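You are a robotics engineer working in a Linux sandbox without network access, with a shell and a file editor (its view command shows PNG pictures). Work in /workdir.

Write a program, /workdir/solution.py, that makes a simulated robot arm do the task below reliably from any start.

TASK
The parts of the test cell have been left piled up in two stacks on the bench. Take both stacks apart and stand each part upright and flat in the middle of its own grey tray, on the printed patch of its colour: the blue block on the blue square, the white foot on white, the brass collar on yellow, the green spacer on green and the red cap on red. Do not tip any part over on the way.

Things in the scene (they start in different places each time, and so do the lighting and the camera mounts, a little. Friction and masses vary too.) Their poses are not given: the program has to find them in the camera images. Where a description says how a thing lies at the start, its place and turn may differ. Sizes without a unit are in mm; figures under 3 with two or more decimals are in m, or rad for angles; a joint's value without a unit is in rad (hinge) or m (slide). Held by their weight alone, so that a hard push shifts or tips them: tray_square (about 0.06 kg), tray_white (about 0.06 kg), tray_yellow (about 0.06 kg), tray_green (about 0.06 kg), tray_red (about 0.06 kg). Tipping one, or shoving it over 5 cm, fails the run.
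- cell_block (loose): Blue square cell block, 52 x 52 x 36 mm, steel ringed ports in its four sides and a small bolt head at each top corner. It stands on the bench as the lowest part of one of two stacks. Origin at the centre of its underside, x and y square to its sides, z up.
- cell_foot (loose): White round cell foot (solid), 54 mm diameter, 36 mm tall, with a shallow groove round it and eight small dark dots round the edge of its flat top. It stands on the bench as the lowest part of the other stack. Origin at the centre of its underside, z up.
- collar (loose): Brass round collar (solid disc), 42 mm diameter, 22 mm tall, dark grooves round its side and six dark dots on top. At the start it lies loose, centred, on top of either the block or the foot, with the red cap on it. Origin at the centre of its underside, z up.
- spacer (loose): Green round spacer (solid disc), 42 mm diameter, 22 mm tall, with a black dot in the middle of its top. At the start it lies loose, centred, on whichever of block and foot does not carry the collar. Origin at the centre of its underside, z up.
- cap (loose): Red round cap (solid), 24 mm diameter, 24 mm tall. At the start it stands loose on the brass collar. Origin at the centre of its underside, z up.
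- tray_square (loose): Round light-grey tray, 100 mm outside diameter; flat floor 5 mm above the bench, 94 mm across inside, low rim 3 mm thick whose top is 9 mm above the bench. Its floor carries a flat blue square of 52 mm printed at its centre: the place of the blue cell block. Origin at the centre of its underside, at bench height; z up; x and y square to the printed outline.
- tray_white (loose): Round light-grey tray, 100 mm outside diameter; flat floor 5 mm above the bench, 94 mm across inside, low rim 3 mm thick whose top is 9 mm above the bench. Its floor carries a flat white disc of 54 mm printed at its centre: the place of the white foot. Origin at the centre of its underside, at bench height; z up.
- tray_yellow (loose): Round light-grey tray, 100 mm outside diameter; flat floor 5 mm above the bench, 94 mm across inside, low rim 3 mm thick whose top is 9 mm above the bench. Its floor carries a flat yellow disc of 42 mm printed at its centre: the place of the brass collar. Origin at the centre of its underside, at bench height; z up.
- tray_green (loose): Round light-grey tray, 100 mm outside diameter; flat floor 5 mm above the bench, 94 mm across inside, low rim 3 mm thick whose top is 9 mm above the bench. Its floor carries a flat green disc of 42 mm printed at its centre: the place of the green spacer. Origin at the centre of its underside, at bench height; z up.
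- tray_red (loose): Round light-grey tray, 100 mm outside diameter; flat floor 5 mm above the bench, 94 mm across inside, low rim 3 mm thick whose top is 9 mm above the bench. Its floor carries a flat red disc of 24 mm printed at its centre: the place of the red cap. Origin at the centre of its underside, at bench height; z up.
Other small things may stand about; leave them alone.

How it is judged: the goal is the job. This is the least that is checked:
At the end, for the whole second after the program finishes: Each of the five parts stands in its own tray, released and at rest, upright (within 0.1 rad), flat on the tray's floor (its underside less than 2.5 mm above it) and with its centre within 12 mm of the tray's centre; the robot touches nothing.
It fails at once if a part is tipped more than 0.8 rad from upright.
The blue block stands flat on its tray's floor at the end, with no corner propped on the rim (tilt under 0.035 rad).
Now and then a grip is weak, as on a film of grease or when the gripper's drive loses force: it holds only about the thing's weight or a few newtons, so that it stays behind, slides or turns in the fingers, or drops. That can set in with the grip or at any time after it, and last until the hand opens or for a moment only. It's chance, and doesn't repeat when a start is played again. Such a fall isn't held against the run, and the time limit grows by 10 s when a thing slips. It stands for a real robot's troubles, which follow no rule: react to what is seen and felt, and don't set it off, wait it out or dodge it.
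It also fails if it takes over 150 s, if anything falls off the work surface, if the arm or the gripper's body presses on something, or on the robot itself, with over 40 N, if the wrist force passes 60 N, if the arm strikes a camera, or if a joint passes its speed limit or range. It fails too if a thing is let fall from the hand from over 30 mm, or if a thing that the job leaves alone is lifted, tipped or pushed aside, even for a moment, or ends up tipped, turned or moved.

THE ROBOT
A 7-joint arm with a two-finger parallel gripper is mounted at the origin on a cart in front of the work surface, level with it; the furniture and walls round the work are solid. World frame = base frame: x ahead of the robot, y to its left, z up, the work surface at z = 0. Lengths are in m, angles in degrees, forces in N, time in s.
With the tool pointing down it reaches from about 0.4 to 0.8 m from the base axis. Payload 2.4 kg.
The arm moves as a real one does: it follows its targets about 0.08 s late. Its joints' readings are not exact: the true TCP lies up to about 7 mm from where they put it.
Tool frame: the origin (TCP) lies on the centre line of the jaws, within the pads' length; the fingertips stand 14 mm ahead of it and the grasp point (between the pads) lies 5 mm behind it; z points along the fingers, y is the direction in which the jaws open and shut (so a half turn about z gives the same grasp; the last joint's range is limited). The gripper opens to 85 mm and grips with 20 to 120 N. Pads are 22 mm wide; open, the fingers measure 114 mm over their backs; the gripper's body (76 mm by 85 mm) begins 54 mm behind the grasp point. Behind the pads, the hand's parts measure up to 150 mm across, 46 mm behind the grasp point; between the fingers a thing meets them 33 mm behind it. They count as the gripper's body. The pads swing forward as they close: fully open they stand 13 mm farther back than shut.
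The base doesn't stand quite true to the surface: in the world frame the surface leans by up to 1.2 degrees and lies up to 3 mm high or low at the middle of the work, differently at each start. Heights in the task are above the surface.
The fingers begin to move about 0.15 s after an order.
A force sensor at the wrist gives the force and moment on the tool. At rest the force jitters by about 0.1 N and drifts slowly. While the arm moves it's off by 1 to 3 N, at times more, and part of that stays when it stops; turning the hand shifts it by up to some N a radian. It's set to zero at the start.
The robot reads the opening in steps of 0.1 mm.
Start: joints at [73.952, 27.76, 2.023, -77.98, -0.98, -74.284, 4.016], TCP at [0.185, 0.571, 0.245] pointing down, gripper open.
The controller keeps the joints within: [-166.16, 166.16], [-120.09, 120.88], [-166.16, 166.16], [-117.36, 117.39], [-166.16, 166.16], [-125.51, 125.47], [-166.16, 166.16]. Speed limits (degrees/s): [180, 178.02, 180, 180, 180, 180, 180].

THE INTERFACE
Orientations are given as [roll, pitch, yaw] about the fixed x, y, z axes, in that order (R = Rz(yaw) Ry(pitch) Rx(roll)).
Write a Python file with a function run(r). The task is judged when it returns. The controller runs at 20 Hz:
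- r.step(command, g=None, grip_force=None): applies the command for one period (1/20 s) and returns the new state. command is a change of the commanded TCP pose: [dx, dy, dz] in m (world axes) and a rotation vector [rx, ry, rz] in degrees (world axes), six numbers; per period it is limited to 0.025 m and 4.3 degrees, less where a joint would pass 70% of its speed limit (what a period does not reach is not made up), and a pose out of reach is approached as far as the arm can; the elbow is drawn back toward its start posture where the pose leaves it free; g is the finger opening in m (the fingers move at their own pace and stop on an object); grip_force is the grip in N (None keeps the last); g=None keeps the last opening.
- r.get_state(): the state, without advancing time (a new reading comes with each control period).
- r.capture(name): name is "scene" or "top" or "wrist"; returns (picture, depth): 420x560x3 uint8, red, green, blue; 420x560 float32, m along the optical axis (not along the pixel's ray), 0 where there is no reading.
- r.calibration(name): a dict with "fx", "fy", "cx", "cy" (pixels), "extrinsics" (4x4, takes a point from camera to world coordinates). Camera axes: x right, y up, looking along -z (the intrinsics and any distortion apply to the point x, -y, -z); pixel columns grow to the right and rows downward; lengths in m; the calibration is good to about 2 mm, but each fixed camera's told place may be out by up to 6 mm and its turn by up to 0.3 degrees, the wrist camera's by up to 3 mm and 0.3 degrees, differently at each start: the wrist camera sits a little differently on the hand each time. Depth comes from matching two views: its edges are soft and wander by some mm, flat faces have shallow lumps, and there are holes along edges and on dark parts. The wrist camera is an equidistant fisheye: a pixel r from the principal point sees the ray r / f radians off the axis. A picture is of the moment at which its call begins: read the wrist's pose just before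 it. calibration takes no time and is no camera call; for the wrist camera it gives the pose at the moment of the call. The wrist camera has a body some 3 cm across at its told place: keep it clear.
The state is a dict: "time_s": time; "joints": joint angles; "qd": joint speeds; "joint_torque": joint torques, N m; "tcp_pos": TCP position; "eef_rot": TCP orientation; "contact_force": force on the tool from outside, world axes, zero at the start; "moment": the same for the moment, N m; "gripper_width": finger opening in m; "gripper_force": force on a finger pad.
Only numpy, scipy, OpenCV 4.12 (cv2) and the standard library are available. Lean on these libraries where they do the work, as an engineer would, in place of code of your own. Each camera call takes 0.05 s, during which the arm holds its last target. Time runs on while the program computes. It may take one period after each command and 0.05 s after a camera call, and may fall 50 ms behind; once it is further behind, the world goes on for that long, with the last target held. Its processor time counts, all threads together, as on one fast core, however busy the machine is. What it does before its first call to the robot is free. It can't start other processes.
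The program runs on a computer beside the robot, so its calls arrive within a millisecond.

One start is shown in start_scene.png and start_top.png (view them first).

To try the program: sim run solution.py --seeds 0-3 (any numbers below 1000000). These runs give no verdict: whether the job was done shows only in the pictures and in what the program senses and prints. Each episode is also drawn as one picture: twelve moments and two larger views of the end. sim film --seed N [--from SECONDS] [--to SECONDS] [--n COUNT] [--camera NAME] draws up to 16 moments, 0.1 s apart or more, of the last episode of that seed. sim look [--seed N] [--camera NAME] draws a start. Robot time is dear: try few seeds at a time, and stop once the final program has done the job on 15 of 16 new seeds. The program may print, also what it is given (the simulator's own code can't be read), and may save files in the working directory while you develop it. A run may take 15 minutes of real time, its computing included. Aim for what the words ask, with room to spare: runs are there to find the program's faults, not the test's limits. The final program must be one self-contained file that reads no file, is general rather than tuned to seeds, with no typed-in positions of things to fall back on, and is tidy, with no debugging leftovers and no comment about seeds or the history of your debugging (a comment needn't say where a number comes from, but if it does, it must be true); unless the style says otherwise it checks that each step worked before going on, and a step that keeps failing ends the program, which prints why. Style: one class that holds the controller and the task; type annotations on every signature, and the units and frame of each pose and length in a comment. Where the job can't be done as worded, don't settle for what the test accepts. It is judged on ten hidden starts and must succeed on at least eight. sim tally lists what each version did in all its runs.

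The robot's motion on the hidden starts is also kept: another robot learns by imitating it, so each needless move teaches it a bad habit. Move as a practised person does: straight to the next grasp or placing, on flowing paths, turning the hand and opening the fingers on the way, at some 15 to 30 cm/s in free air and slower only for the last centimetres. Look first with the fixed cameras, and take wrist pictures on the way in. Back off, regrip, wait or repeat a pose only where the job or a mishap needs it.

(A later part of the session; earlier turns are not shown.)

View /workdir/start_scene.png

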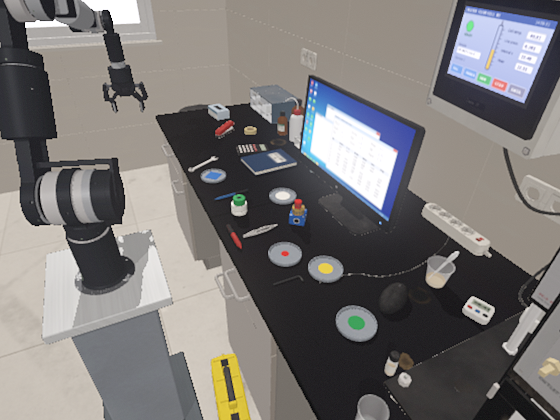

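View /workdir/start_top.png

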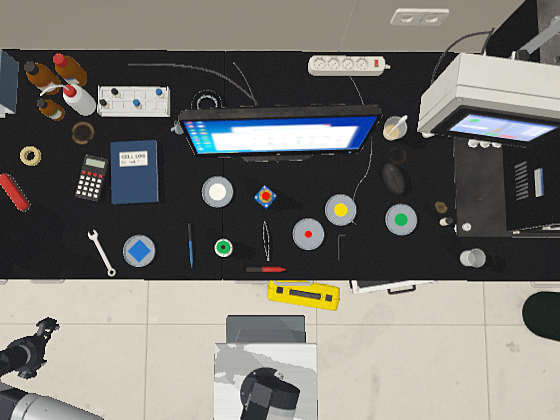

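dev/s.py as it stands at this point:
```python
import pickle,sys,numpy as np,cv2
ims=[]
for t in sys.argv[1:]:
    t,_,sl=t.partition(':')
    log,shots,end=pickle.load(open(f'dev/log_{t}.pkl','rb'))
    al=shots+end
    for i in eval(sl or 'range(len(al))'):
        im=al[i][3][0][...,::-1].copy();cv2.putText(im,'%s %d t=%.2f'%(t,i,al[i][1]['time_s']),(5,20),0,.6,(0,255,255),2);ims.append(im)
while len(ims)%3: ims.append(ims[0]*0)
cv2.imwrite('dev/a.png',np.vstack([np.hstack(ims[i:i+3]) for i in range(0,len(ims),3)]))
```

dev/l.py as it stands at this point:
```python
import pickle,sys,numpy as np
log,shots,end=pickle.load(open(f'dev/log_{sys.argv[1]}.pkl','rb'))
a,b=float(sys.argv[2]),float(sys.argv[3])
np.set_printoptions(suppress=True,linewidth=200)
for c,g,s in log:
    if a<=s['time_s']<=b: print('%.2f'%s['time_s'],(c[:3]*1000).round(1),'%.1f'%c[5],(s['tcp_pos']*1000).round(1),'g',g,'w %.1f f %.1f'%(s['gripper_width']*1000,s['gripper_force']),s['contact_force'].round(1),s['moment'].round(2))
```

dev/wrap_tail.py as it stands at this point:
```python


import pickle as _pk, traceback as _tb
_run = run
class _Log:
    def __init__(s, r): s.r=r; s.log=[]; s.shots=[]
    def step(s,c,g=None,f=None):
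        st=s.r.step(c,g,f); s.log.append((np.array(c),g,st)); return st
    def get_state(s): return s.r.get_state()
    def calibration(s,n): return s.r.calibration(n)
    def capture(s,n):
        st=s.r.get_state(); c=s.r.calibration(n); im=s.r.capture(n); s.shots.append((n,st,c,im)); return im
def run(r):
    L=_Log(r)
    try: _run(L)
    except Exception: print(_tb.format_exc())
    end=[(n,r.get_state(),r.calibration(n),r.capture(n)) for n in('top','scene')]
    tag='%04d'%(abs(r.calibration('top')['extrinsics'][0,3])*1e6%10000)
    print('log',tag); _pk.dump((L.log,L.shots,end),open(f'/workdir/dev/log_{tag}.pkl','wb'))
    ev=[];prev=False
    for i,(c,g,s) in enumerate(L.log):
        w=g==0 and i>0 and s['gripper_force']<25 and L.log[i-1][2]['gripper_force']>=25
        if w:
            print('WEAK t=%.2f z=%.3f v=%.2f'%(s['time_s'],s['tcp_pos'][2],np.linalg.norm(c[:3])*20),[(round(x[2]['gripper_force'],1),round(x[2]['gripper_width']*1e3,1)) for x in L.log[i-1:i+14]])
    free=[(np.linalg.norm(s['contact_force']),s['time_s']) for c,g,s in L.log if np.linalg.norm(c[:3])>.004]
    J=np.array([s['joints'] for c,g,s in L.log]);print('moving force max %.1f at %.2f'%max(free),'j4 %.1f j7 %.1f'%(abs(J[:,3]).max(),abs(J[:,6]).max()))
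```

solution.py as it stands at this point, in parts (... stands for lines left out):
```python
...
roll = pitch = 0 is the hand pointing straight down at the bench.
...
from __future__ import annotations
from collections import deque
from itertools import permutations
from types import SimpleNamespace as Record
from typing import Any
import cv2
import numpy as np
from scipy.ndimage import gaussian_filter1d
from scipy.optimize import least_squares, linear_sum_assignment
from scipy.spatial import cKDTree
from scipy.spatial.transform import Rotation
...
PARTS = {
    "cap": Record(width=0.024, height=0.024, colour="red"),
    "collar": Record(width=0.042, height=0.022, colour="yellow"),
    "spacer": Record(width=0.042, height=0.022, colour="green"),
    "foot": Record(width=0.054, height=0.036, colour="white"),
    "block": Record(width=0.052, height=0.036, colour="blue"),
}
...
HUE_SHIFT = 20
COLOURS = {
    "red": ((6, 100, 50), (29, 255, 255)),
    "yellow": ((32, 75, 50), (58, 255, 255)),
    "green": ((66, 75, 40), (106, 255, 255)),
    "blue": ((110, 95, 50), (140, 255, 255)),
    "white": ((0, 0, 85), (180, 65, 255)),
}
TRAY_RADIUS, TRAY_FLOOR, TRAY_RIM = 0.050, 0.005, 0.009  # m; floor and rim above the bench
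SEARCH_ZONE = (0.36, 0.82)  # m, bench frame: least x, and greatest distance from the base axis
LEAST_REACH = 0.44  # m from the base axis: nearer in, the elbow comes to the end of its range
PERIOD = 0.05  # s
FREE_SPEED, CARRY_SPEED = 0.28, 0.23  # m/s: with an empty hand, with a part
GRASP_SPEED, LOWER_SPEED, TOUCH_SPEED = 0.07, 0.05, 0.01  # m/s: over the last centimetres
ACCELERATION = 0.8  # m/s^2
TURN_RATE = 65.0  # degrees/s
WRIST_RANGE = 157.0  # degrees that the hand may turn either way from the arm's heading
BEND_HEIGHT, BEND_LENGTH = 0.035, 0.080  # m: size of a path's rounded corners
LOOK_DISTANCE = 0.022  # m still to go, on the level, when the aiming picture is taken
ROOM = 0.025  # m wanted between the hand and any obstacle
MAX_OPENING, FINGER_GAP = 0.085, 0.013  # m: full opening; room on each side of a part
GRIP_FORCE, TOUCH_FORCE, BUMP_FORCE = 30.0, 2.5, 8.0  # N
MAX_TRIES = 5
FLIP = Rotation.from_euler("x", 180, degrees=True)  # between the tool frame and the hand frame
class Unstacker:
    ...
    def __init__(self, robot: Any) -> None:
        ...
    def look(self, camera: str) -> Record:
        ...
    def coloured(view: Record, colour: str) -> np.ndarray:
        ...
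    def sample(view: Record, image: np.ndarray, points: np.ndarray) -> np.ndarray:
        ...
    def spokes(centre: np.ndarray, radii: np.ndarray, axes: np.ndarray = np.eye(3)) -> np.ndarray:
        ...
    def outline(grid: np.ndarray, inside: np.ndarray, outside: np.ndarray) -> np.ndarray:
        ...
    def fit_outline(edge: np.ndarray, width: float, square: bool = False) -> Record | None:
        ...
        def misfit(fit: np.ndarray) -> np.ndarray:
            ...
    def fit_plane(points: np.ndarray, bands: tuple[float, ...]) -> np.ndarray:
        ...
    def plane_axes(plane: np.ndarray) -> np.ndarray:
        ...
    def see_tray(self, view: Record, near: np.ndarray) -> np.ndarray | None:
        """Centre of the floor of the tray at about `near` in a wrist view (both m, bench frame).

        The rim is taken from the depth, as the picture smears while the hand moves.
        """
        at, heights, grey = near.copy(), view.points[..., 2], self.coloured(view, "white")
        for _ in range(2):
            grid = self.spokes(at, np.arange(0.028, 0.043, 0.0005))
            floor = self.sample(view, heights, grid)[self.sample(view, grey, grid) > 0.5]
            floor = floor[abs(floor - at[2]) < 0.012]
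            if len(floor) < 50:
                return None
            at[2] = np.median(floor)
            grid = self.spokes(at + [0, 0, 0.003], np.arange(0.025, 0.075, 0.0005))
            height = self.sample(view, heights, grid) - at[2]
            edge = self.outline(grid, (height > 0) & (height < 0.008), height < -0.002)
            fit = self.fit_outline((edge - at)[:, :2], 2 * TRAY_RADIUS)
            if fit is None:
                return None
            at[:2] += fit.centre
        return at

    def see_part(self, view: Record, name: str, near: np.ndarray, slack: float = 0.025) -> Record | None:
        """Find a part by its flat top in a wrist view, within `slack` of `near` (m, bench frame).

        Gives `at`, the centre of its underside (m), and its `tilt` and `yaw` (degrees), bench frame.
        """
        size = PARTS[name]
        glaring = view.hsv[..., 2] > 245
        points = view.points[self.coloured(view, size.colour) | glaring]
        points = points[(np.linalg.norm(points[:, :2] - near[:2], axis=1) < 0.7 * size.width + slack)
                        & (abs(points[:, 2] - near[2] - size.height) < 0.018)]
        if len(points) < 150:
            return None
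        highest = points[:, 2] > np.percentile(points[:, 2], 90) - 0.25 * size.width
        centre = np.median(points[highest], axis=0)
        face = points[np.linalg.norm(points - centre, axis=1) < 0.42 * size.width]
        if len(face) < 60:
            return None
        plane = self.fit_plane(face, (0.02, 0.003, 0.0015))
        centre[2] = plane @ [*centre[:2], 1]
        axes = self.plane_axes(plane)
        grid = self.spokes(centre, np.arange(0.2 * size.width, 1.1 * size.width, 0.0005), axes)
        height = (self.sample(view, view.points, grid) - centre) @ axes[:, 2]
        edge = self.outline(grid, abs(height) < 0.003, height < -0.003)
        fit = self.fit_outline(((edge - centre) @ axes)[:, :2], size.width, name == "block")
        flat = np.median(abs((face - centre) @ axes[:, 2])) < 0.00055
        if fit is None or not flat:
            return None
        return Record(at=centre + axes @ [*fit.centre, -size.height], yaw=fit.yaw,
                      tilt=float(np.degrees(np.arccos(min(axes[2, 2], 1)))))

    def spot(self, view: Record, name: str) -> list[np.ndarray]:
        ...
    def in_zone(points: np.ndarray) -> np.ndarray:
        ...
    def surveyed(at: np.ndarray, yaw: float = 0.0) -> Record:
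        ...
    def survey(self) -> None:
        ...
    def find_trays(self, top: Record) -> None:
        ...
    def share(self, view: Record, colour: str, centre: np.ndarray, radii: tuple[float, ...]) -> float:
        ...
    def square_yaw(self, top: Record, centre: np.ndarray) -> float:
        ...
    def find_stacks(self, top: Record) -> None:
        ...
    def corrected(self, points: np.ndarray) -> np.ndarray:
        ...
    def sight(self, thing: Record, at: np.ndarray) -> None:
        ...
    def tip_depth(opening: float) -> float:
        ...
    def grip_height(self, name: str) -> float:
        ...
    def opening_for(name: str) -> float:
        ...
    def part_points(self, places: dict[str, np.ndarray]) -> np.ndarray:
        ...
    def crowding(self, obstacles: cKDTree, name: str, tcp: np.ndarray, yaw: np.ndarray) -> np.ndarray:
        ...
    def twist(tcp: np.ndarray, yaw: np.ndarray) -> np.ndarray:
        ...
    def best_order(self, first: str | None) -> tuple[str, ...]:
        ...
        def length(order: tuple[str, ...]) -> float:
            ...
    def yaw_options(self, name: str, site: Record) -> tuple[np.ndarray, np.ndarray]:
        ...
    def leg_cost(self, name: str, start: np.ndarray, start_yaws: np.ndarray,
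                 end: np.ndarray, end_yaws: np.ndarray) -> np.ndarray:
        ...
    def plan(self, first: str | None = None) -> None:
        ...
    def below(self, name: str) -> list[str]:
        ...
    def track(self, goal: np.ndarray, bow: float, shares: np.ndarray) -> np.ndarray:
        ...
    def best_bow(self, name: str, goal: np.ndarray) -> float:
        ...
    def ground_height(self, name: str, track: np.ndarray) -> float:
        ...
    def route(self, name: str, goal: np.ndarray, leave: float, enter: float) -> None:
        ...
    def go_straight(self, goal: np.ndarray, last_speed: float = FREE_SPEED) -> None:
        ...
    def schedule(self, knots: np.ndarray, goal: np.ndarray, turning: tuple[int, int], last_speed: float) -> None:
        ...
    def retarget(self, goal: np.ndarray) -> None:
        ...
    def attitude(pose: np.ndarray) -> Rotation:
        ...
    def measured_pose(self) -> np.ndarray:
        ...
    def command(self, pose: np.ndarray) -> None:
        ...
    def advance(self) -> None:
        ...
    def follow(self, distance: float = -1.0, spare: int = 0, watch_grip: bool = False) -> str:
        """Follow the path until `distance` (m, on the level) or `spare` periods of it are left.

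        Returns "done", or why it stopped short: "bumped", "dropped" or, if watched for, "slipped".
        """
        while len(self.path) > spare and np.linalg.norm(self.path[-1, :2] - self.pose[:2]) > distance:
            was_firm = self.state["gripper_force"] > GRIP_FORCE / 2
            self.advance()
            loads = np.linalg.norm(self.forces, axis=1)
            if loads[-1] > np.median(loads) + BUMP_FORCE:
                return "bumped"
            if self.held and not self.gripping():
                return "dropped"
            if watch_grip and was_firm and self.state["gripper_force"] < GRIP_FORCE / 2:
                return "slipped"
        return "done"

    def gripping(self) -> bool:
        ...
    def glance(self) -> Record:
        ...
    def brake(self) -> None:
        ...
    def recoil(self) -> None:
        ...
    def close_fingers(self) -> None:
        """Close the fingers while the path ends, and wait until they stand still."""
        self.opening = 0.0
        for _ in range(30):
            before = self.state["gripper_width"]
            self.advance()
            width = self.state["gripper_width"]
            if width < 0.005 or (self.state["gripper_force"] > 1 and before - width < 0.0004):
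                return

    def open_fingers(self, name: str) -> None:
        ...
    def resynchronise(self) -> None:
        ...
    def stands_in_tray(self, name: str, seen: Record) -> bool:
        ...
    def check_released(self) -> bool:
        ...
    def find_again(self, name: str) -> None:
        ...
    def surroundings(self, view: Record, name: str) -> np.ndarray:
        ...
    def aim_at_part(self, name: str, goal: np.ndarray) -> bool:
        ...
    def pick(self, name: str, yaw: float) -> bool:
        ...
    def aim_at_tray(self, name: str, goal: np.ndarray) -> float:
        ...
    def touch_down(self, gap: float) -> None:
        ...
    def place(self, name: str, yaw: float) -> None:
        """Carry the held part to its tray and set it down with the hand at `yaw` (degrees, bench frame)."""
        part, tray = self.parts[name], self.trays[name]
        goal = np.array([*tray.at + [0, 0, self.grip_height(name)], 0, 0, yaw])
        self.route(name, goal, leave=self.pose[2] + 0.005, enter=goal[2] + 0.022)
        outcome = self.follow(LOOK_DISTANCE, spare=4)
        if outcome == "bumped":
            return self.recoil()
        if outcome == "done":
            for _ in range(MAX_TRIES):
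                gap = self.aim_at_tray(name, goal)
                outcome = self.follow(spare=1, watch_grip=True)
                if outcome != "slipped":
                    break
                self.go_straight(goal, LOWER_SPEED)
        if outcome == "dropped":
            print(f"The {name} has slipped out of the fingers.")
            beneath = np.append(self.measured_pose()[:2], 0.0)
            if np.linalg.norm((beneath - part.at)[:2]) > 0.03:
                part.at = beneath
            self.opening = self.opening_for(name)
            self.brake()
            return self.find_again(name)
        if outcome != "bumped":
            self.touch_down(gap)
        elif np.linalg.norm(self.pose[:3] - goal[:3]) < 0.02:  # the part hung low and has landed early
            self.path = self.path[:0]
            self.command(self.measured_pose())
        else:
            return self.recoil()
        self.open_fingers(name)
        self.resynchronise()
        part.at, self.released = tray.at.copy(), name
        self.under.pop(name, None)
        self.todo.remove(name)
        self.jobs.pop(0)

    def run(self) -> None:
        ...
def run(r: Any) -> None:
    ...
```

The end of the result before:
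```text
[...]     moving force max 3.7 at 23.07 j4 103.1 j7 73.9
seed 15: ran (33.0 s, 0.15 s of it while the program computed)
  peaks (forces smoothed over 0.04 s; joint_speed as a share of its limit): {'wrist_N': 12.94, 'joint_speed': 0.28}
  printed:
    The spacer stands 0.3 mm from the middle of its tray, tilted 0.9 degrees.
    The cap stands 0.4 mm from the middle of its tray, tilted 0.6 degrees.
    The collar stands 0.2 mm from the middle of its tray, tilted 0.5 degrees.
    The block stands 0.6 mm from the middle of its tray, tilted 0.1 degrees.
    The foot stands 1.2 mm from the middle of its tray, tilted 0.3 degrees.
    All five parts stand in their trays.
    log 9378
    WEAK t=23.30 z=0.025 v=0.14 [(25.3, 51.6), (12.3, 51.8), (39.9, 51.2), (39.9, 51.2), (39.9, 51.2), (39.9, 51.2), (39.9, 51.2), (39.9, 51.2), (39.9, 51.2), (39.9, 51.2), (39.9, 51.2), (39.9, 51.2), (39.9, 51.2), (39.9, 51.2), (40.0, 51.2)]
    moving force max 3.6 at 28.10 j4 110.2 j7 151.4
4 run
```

```bash
cd /workdir; python3 - <<'E'
s=open('solution.py').read()
a=s.index("        face = points[np.linalg.norm(points - centre")
b=s.index("    def spot(")
s=s[:a]+'''        for _ in range(2):
            face = points[np.linalg.norm(points - centre, axis=1) < 0.38 * size.width]
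            if len(face) < 60:
                return None
            plane = self.fit_plane(face, (0.02, 0.003, 0.0015))
            centre[2] = plane @ [*centre[:2], 1]
            axes = self.plane_axes(plane)
            grid = self.spokes(centre, np.arange(0.2 * size.width, 1.1 * size.width, 0.0005), axes)
            height = (self.sample(view, view.points, grid) - centre) @ axes[:, 2]
            edge = self.outline(grid, abs(height) < 0.003, height < -0.003)
            fit = self.fit_outline(((edge - centre) @ axes)[:, :2], size.width, name == "block")
            if fit is None:
                return None
            centre = centre + axes[:, :2] @ fit.centre
        if np.median(abs((face - centre) @ axes[:, 2])) > 0.00055:  # curved: the side of a fallen part
            return None
        return Record(at=centre - size.height * axes[:, 2], yaw=fit.yaw,
                      tilt=float(np.degrees(np.arccos(min(axes[2, 2], 1)))))

'''+s[b:]
s=s.replace('''            was_firm = self.state["gripper_force"] > GRIP_FORCE / 2
''','''            grip = self.state["gripper_force"]
''').replace('''watch_grip and was_firm and self.state["gripper_force"] < GRIP_FORCE / 2:''','''watch_grip and self.state["gripper_force"] < grip - GRIP_FORCE / 4:''')
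s=s.replace('''        self.opening = 0.0
        for _ in range(30):
            before = self.state["gripper_width"]
            self.advance()
            width = self.state["gripper_width"]
            if width < 0.005 or (self.state["gripper_force"] > 1 and before - width < 0.0004):
                return
''','''        self.opening, start = 0.0, self.state["gripper_width"]
        for _ in range(30):
            before = self.state["gripper_width"]
            self.advance()
            if before - 0.0004 < self.state["gripper_width"] < start - 0.003:
                return
''')
s=s.replace('''            for _ in range(MAX_TRIES):
                gap = self.aim_at_tray(name, goal)
                outcome = self.follow(spare=1, watch_grip=True)
                if outcome != "slipped":
                    break
''','''            for looks_left in (2, 1, 0):
                gap = self.aim_at_tray(name, goal)
                outcome = self.follow(spare=1, watch_grip=looks_left > 0)
                if outcome != "slipped":
                    break
                self.brake()
''')
open('solution.py','w').write(s)
t=open('dev/wrap_tail.py').read()
t=t.replace('''        st=s.r.step(c,g,f);''','''        g=s.inj(c,g)
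        st=s.r.step(c,g,f);''').replace('''    def get_state(s)''','''    def inj(s,c,g): return g
    def get_state(s)''')
open('dev/wrap_tail.py','w').write(t)
open('dev/inj.py','w').write('''

_I=dict(n=0,left=0,done=set(),at=None)
_oi=Unstacker.__init__
def _ni(self,r): _oi(self,r); _I['u']=self; _I['rng']=np.random.default_rng(int(abs(r.calibration('top')['extrinsics'][0,3])*1e6))
Unstacker.__init__=_ni
def _inj(s,c,g):
    u=_I['u']
    if u.held and u.held not in _I['done'] and len(u.path):
        if _I['at'] is None: _I['at']=int(_I['rng'].uniform(.25,.9)*len(u.path))
        if len(u.path)<=_I['at']:
            _I['done'].add(u.held);_I['left']=2;_I['at']=None;print('  INJECT',u.held,u.pose[:3].round(3),round(u.state['time_s'],2))
    if _I['left']>0:
        _I['left']-=1;return .085
    return g
_Log.inj=_inj
_of=Unstacker.find_again
def _nf(self,n):
    _of(self,n);print('  found',n,self.parts[n].at.round(3),round(self.state['time_s'],2),[(a,round(b),round(c)) for a,b,c in self.jobs[:1]])
Unstacker.find_again=_nf
''')
E
python3 dev/t2.py | grep -v "^[0-9]"; cat solution.py dev/wrap_tail.py dev/inj.py > dev/wi.py; sim run dev/wi.py --seeds 16-19 | grep -v -E "WEAK|drawn"
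```

```text
     Pcap Pcap capH capC0.9 Pcol colH colC0.4 Pblo bloH bloC1.3 Pspa spaH spaC0.2 Pfoo fooH fooC0.7 [0.1]
     Pspa Pspa spaH spaC1.1 Pblo bloH bloC1.5 Pcap capH capC1.3 Pcol colH colC0.2 Pfoo fooH fooC1.0 []
     Pcap/col Pcap/col capH capC1.6 Pcol colH colC0.1 Pspa spaH spaC1.2 Pfoo fooH fooC0.5 Pblo bloH bloC1.0 []
     Pspa Pspa spaH spaC1.0 Pcap/col capH capC1.0 Pfoo fooH fooC1.3 Pcol colH colC1.6 Pblo bloH bloC1.3 [0.3, nan, 0.1, nan]
     Pspa Pspa spaH spaC0.4 Pblo bloH!part bloC0.7 Pcap capH capC1.6 Pcol colH colC1.1 Pfoo fooH fooC0.4 []
     Pspa Pspa spaH spaC0.4 Pcap capH capC0.3 Pcol colH colC0.2 Pblo bloH bloC0.5 Pfoo fooH fooC1.1 []
seed 16: ran (29.72 s, 0.07 s of it while the program computed)
  peaks (forces smoothed over 0.04 s; joint_speed as a share of its limit): {'wrist_N': 25.33, 'joint_speed': 0.38}
  printed:
      INJECT cap [0.49  0.037 0.124] 4.02
    The cap has slipped out of the fingers.
      found cap [ 0.495 -0.07   0.005] 5.12 [('cap', 4, 22)]
    The cap stands 0.5 mm from the middle of its tray, tilted 0.1 degrees.
      INJECT spacer [ 0.545 -0.338  0.086] 12.97
    The spacer has slipped out of the fingers.
      found spacer [ 0.57  -0.396  0.009] 14.07 [('spacer', 46, 76)]
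    The spacer stands 0.7 mm from the middle of its tray, tilted 0.8 degrees.
      INJECT foot [0.553 0.101 0.055] 20.67
    The foot stands 1.0 mm from the middle of its tray, tilted 0.6 degrees.
      INJECT collar [0.483 0.186 0.101] 24.67
    The collar has slipped out of the fingers.
      found collar [0.515 0.144 0.012] 25.77 [('collar', 132, 138)]
      found collar [0.515 0.144 0.012] 26.57 [('collar', 150, 144)]
      found collar [0.515 0.144 0.012] 27.12 [('collar', 131, 137)]
      found collar [0.514 0.145 0.012] 27.72 [('collar', 146, 140)]
      found collar [0.515 0.145 0.012] 28.27 [('collar', 150, 144)]
    Stopped: the collar is not in its tray after 5 tries.
    log 3852
    moving force max 3.0 at 24.12 j4 108.1 j7 116.9
seed 17: ran (44.4 s, 0.2 s of it while the program computed)
  peaks (forces smoothed over 0.04 s; joint_speed as a share of its limit): {'wrist_N': 31.24, 'joint_speed': 0.36}
  printed:
      INJECT spacer [0.572 0.126 0.132] 4.33
    The spacer has slipped out of the fingers.
      found spacer [0.466 0.087 0.003] 5.53 [('spacer', 60, 60)]
    The spacer stands 1.8 mm from the middle of its tray, tilted 0.4 degrees.
      INJECT cap [ 0.602 -0.156  0.087] 13.68
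    The cap has slipped out of the fingers.
      found cap [ 0.638 -0.162  0.003] 14.98 [('cap', 60, 108)]
    The cap stands 1.3 mm from the middle of its tray, tilted 0.1 degrees.
      INJECT collar [0.484 0.175 0.085] 21.38
    The collar has slipped out of the fingers.
      found collar [ 0.482  0.221 -0.002] 22.43 [('collar', 85, 79)]
    The collar stands 0.8 mm from the middle of its tray, tilted 0.5 degrees.
      INJECT foot [0.577 0.283 0.057] 28.38
    The foot has slipped out of the fingers.
      found foot [ 0.572  0.251 -0.002] 29.48 [('foot', 115, 91)]
    The foot stands 0.6 mm from the middle of its tray, tilted 0.4 degrees.
      INJECT block [0.613 0.048 0.053] 36.63
    The block is not seen standing in the middle of its tray.
      found block [0.62  0.056 0.003] 38.23 [('block', 133, 133)]
    The block stands 0.5 mm from the middle of its tray, tilted 0.3 degrees.
    All five parts stand in their trays.
    log 5212
    moving force max 22.4 at 37.23 j4 110.7 j7 123.3
seed 18: ran (48.53 s, 0.42 s of it while the program computed)
  peaks (forces smoothed over 0.04 s; joint_speed as a share of its limit): {'wrist_N': 16.11, 'joint_speed': 0.39}
  printed:
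      INJECT cap [ 0.634 -0.161  0.104] 4.72
    The cap has slipped out of the fingers.
      found cap [ 0.615 -0.131  0.004] 5.87 [('cap', 124, 130)]
      found cap [ 0.616 -0.129  0.005] 7.98 [('cap', 119, 125)]
    The cap stands 0.1 mm from the middle of its tray, tilted 0.5 degrees.
    The collar has slipped out of the fingers.
      found collar [ 0.639 -0.158  0.041] 16.36 [('collar', 132, 144)]
      INJECT collar [ 0.631 -0.065  0.095] 18.27
    The collar has slipped out of the fingers.
      found collar [ 0.619 -0.015  0.004] 19.32 [('collar', 108, 144)]
    The collar stands 0.1 mm from the middle of its tray, tilted 0.4 degrees.
      INJECT foot [ 0.638 -0.079  0.079] 26.62
    The foot has slipped out of the fingers.
      found foot [ 0.638 -0.025  0.004] 27.67 [('foot', 125, 137)]
    The foot stands 1.4 mm from the middle of its tray, tilted 0.5 degrees.
      INJECT spacer [ 0.518 -0.196  0.09 ] 34.42
    The spacer has slipped out of the fingers.
      found spacer [ 0.504 -0.114  0.01 ] 35.57 [('block', 79, 120)]
      INJECT block [ 0.524 -0.145  0.091] 38.72
    The block has slipped out of the fingers.
      found block [ 0.587 -0.045  0.004] 39.77 [('block', 137, 120)]
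    The block stands 0.7 mm from the middle of its tray, tilted 0.6 degrees.
    All five parts stand in their trays.
    log 9480
    moving force max 4.1 at 41.77 j4 114.8 j7 149.1
seed 19: ran (22.75 s, 0.2 s of it while the program computed)
  peaks (forces smoothed over 0.04 s; joint_speed as a share of its limit): {'wrist_N': 9.74, 'joint_speed': 0.39}
  printed:
      INJECT spacer [0.515 0.322 0.086] 3.14
    The spacer has slipped out of the fingers.
      found spacer [ 0.568  0.307 -0.003] 4.19 [('spacer', -4, 14)]
    The spacer stands 0.9 mm from the middle of its tray, tilted 0.7 degrees.
      INJECT block [0.451 0.317 0.071] 10.0
    The block has slipped out of the fingers.
      found block [0.459 0.271 0.003] 11.1 [('block', -99, -68)]
    The block stands 3.4 mm from the middle of its tray, tilted 0.3 degrees.
      INJECT cap [0.612 0.018 0.092] 18.55
    The cap has slipped out of the fingers.
    Stopped: the cap is not found standing anywhere; it may have fallen over.
    log 8389
    moving force max 3.7 at 13.60 j4 104.9 j7 123.2
4 run
```

```bash
cd /workdir; python3 dev/s.py 3852:-9,-8,-7,-6,-1 8389:-5,-4,-3,-1 9480:4,5,6; cp dev/a.png dev/b.png; python3 - <<'E'
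import pickle
for t in('9480','5212','8389'):
    log,shots,end=pickle.load(open(f'dev/log_{t}.pkl','rb'));print(t,[(i,round(s[1]['time_s'],2)) for i,s in enumerate(shots)])
E
python3 dev/l.py 5212 36.4 37.6;  python3 dev/l.py 9480 5.8 8.0
```

View /workdir/dev/b.png

```text
9480 [(0, 0.0), (1, 3.32), (2, 3.57), (3, 5.87), (4, 6.63), (5, 7.23), (6, 7.98), (7, 8.16), (8, 11.51), (9, 13.11), (10, 14.41), (11, 16.36), (12, 16.52), (13, 19.32), (14, 19.62), (15, 22.17), (16, 23.67), (17, 25.02), (18, 27.67), (19, 27.92), (20, 29.82), (21, 31.27), (22, 32.72), (23, 34.77), (24, 35.57), (25, 36.57), (26, 39.77), (27, 40.57), (28, 43.77), (29, 46.82)]
5212 [(0, 0.0), (1, 1.98), (2, 2.18), (3, 5.53), (4, 6.18), (5, 9.53), (6, 11.28), (7, 12.03), (8, 13.83), (9, 14.13), (10, 14.98), (11, 15.08), (12, 16.23), (13, 18.48), (14, 18.98), (15, 22.43), (16, 22.73), (17, 24.93), (18, 26.48), (19, 27.08), (20, 29.48), (21, 30.08), (22, 32.18), (23, 33.58), (24, 34.48), (25, 36.53), (26, 37.03), (27, 37.83), (28, 38.23), (29, 38.33), (30, 40.78), (31, 42.68)]
8389 [(0, 0.0), (1, 1.44), (2, 1.64), (3, 4.19), (4, 4.5), (5, 6.3), (6, 7.8), (7, 8.55), (8, 11.1), (9, 11.55), (10, 15.45), (11, 16.8), (12, 17.4), (13, 19.6), (14, 20.55), (15, 21.25)]
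36.43 [ 5.9  9.5 -1.9] -1.3 [591.2  10.9  82.1] g 0.0 w 51.5 f 31.5 [ 0.6  0.1 -0.2] [0.03 0.02 0.01]
36.48 [ 5.3  8.6 -3.3] -0.9 [597.3  19.8  81. ] g 0.0 w 51.5 f 31.5 [ 0.7 -0.3 -0.3] [0.01 0.01 0.01]
36.53 [ 5.6  9.  -7.7] -0.4 [603.2  28.4  78.4] g 0.0 w 51.5 f 31.5 [ 0.5 -1.2 -0.3] [-0.01  0.02  0.  ]
36.63 [ 2.8  4.8 -9.8] -0.0 [610.5  42.8  68.6] g 0.0 w 51.5 f 31.5 [ 0.   1.2 -0.2] [ 0.08 -0.    0.01]
36.68 [ 0.4  1.  -6.5] -0.0 [612.2  45.5  62.5] g 0.085 w 51.5 f 31.5 [ 0.7  0.2 -0.4] [ 0.02 -0.04  0.01]
36.73 [-0.1  0.4 -5. ] 0.0 [613.4  47.3  55.2] g 0.085 w 51.5 f 31.5 [ 1.7 -0.1 -2.2] [-0.01 -0.04  0.02]
36.78 [-0.2  0.2 -3.5] 0.0 [613.6  48.7  48.7] g 0.0 w 51.5 f 31.5 [ 1.2  0.6 -1.9] [ 0.01 -0.03  0.02]
36.83 [-0.1  0.2 -2.7] 0.0 [613.   49.1  43.7] g 0.0 w 57.3 f 0.0 [0.3 0.5 0.1] [-0.01 -0.    0.02]
36.88 [-0.   0.1 -1.7] 0.0 [612.5  49.   40.5] g 0.0 w 64.5 f 0.0 [-0.  -0.  -0.3] [-0.03  0.02 -0.01]
36.93 [-0.  0. -1.] 0.0 [612.4  48.8  38.6] g 0.0 w 60.5 f 0.0 [ 0.1  0.  -0.4] [-0.05  0.02  0.01]
36.98 [-0.   0.  -0.4] 0.0 [612.5  48.8  37.6] g 0.0 w 53.4 f 0.2 [-0.1  0.5  0.1] [0.06 0.05 0.01]
37.03 [ 0.   0.  -0.9] 0.0 [612.9  48.7  37.6] g 0.0 w 51.3 f 33.5 [-4.1  1.4 15.5] [0.37 0.88 0.05]
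37.13 [-0.6 -0.5 -1.9] 0.0 [613.2  48.6  37.6] g 0.0 w 51.3 f 34.2 [-5.1  1.3 21.2] [0.41 1.09 0.03]
37.18 [-1.4 -1.4 -0.3] 0.0 [613.2  48.6  37.5] g 0.0 w 51.3 f 35.7 [-7.1  4.  34.1] [0.97 1.5  0.03]
37.23 [2.7 1.6 3.8] -0.0 [613.2  48.6  37.6] g 0.0 w 51.3 f 34.3 [-3.3  4.2 21.8] [0.93 0.86 0.04]
37.28 [0. 0. 0.] 0.0 [613.3  48.5  37.7] g 0.078 w 51.3 f 32.0 [-0.4  0.5  2. ] [ 0.03  0.19 -0.  ]
37.33 [0. 0. 0.] 0.0 [613.4  48.4  37.7] g 0.078 w 51.3 f 33.0 [-0.9  0.8 10.2] [0.27 0.47 0.  ]
37.38 [0. 0. 0.] 0.0 [613.4  48.4  37.7] g 0.078 w 51.3 f 32.9 [-1.7  1.   9.1] [0.27 0.54 0.03]
37.43 [0. 0. 0.] 0.0 [613.5  48.4  37.5] g 0.078 w 57.2 f 0.0 [0.6 0.2 0.7] [-0.03 -0.02  0.01]
37.48 [-0.  -0.   0.3] 0.0 [613.6  48.4  37.2] g 0.078 w 64.3 f 0.0 [0.4 0.2 0.2] [-0.02  0.    0.02]
37.53 [-0.  -0.   1.3] 0.0 [613.6  48.4  37.1] g 0.078 w 71.3 f 0.0 [ 0.3  0.2 -0. ] [-0.02  0.02  0.01]
37.58 [-0. -0.  3.] 0.0 [613.6  48.4  37.7] g 0.078 w 77.4 f 0.0 [ 0.5  0.3 -0.2] [-0.01 -0.    0.01]
5.82 [ 0.2 -0.3 -0.3] 0.0 [ 594.3 -104.1   81.6] g 0.05 w 50.0 f 0.0 [ 0.  -0.5 -0.7] [-0.05 -0.02  0.  ]
5.87 [ 0. -0. -0.] 0.0 [ 594.6 -104.5   81.3] g 0.05 w 50.0 f 0.0 [-0.1 -0.  -0.1] [-0.02  0.02 -0.01]
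6.03 [-0.  -0.   0.3] 0.2 [ 595.2 -103.9   82.2] g 0.05 w 50.0 f 0.0 [-0.   0.2 -0.1] [-0.01  0.02 -0.  ]
6.08 [-0.  -0.   1.3] 0.8 [ 595.5 -103.9   82.8] g 0.05 w 50.0 f 0.0 [-0.2  0.1 -0.3] [0.01 0.01 0.01]
6.13 [ 0.  -0.1  2.7] 1.8 [ 596.  -103.6   83.9] g 0.05 w 50.0 f 0.0 [-0.  -0.1 -0.6] [0.01 0.01 0.  ]
6.18 [ 0.1 -0.3  3.6] 2.8 [ 596.  -103.4   85.9] g 0.05 w 50.0 f 0.0 [-0.2  0.4 -0.7] [ 0.01  0.02 -0.02]
6.23 [ 0.3 -0.5  3.5] 3.2 [ 596.1 -103.4   89. ] g 0.05 w 50.0 f 0.0 [-0.1  0.6 -1.3] [ 0.  0. -0.]
6.28 [ 0.4 -0.7  3.1] 3.2 [ 596.4 -103.5   92.6] g 0.05 w 50.0 f 0.0 [-0.4  0.3 -0.3] [0.   0.03 0.01]
6.33 [ 0.5 -0.9  2.8] 3.3 [ 596.7 -103.9   96.1] g 0.05 w 50.0 f 0.0 [-1.3  0.2  0.2] [ 0.02  0.01 -0.01]
6.38 [ 0.7 -1.2  2.5] 3.3 [ 597.2 -104.7   99.3] g 0.05 w 50.0 f 0.0 [-0.7  0.  -0.4] [0.02 0.01 0.01]
6.43 [ 0.9 -1.4  2.1] 3.3 [ 597.8 -105.7  102. ] g 0.05 w 50.0 f 0.0 [-0.7 -0.1  0.5] [ 0.01  0.02 -0.  ]
6.48 [ 1.1 -1.7  1.8] 3.3 [ 598.7 -107.1  104.4] g 0.05 w 50.0 f 0.0 [ 0.1 -0.1  0.7] [0.02 0.01 0.01]
6.53 [ 1.2 -1.9  1.3] 3.3 [ 599.7 -108.7  106.3] g 0.05 w 50.0 f 0.0 [-0.1 -0.3  0. ] [ 0.02  0.   -0.  ]
6.58 [ 1.3 -2.1  0.9] 3.3 [ 600.8 -110.6  107.8] g 0.05 w 50.0 f 0.0 [-0.2 -0.3 -0.4] [-0.    0.01  0.01]
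6.63 [ 2.2 -3.4  0.4] 4.9 [ 602.2 -112.7  108.9] g 0.05 w 50.0 f 0.0 [ 0.2 -0.4  0. ] [ 0.02  0.01 -0.01]
6.73 [ 1.6 -2.5 -0.5] 3.4 [ 605.5 -117.   110.8] g 0.05 w 50.0 f 0.0 [ 0.4  0.  -0.1] [ 0.03 -0.02  0.02]
6.78 [ 0.9 -1.4 -0.3] 2.0 [ 606.4 -118.8  110.8] g 0.05 w 50.0 f 0.0 [-0.1  0.2  0.1] [-0.    0.02  0.  ]
6.83 [ 0.3 -0.5 -0.1] 0.7 [ 607.3 -120.6  110.5] g 0.05 w 50.0 f 0.0 [-0.1 -0.2 -0.2] [-0.04  0.01  0.02]
6.88 [ 0.2 -0.2 -0.2] 0.0 [ 608.  -121.4  110.1] g 0.05 w 50.0 f 0.0 [ 0.3 -0.6 -0.6] [-0.02  0.02  0.  ]
6.93 [ 0.6 -0.9 -0.7] 0.0 [ 608.2 -121.8  109.7] g 0.05 w 50.0 f 0.0 [-0.1 -0.8  0. ] [-0.02  0.03  0.  ]
6.98 [ 1.3 -2.  -1.5] 0.0 [ 608.7 -122.   109.2] g 0.05 w 50.0 f 0.0 [-0.3  0.1  0.2] [ 0.02  0.03 -0.01]
7.03 [ 1.8 -2.7 -2. ] 0.0 [ 609.7 -123.2  108.1] g 0.05 w 50.0 f 0.0 [-0.6  0.1  0.1] [ 0.04  0.03 -0.  ]
7.08 [ 1.5 -2.2 -1.7] 0.0 [ 611.2 -125.5  106.3] g 0.05 w 50.0 f 0.0 [-0.3 -0.6 -0.1] [0.02 0.   0.  ]
7.13 [ 0.7 -1.1 -0.8] 0.0 [ 612.7 -128.3  104.1] g 0.05 w 50.0 f 0.0 [ 0.1 -0.2 -0.3] [-0.04  0.01 -0.  ]
7.18 [ 0.2 -0.3 -0.3] 0.0 [ 613.5 -130.4  102.2] g 0.05 w 50.0 f 0.0 [ 0.4 -0.6 -0.5] [-0.03  0.   -0.  ]
7.23 [ 0.  -0.1 -0. ] -0.0 [ 613.6 -131.6  100.9] g 0.05 w 50.0 f 0.0 [-0.1 -0.5 -0.3] [-0.02  0.01 -0.  ]
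7.33 [-0.   0.   0.3] 0.0 [ 613.3 -132.5  100.5] g 0.05 w 50.0 f 0.0 [ 0.  -0.5  0. ] [ 0.   -0.02 -0.01]
7.38 [-0.   0.   1.3] 0.0 [ 613.1 -132.6  100.6] g 0.05 w 50.0 f 0.0 [ 0.1 -0.5 -0.2] [-0.    0.01  0.  ]
7.43 [-0.1  0.1  3. ] 0.0 [ 612.8 -132.6  101.2] g 0.05 w 50.0 f 0.0 [ 0.  -0.3 -0.3] [-0.01  0.03 -0.01]
7.48 [-0.1  0.1  5. ] 0.0 [ 612.4 -132.5  103.2] g 0.05 w 50.0 f 0.0 [ 0.2 -0.3 -1. ] [0.01 0.   0.01]
7.53 [-0.1  0.1  7. ] 0.0 [ 612.2 -132.3  107.3] g 0.05 w 50.0 f 0.0 [-0.2 -0.6 -0.7] [-0.    0.01  0.01]
7.58 [-0.2  0.2  8.9] 0.0 [ 612.1 -132.1  113.7] g 0.05 w 50.0 f 0.0 [-0.1 -0.9 -1.1] [ 0.    0.01 -0.  ]
7.63 [-0.2  0.2 10.1] 0.0 [ 612.2 -131.8  122.2] g 0.05 w 50.0 f 0.0 [ 0.7  0.4 -0. ] [0.01 0.01 0.02]
7.68 [-0.2  0.2  9.7] 0.0 [ 612.3 -131.6  132.3] g 0.05 w 50.0 f 0.0 [ 0.3 -0.2  0. ] [0.01 0.01 0.02]
7.73 [-0.2  0.2  8.1] 0.0 [ 612.6 -131.4  142.9] g 0.05 w 50.0 f 0.0 [ 0.8  0.4 -0.2] [-0.01  0.03  0.01]
7.78 [-0.1  0.1  6.1] 0.0 [ 613.  -131.3  152.5] g 0.05 w 50.0 f 0.0 [ 0.6 -0.   0.9] [-0.01  0.01  0.01]
7.83 [-0.1  0.1  4.1] 0.0 [ 613.3 -131.2  160.2] g 0.05 w 50.0 f 0.0 [ 0.7 -0.7  0.9] [ 0.01 -0.01  0.02]
7.88 [-0.   0.   2.1] 0.0 [ 613.3 -131.1  165.3] g 0.05 w 50.0 f 0.0 [ 0.3 -0.3  1. ] [-0.02  0.01  0.01]
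7.93 [-0.   0.   0.8] 0.0 [ 613.2 -130.9  168. ] g 0.05 w 50.0 f 0.0 [ 0.1 -0.7  0.8] [-0.    0.   -0.01]
7.98 [-0.   0.   0.2] -0.0 [ 612.8 -130.8  168.8] g 0.05 w 50.0 f 0.0 [ 0.2 -0.4  0.2] [-0.   -0.01 -0.01]
```

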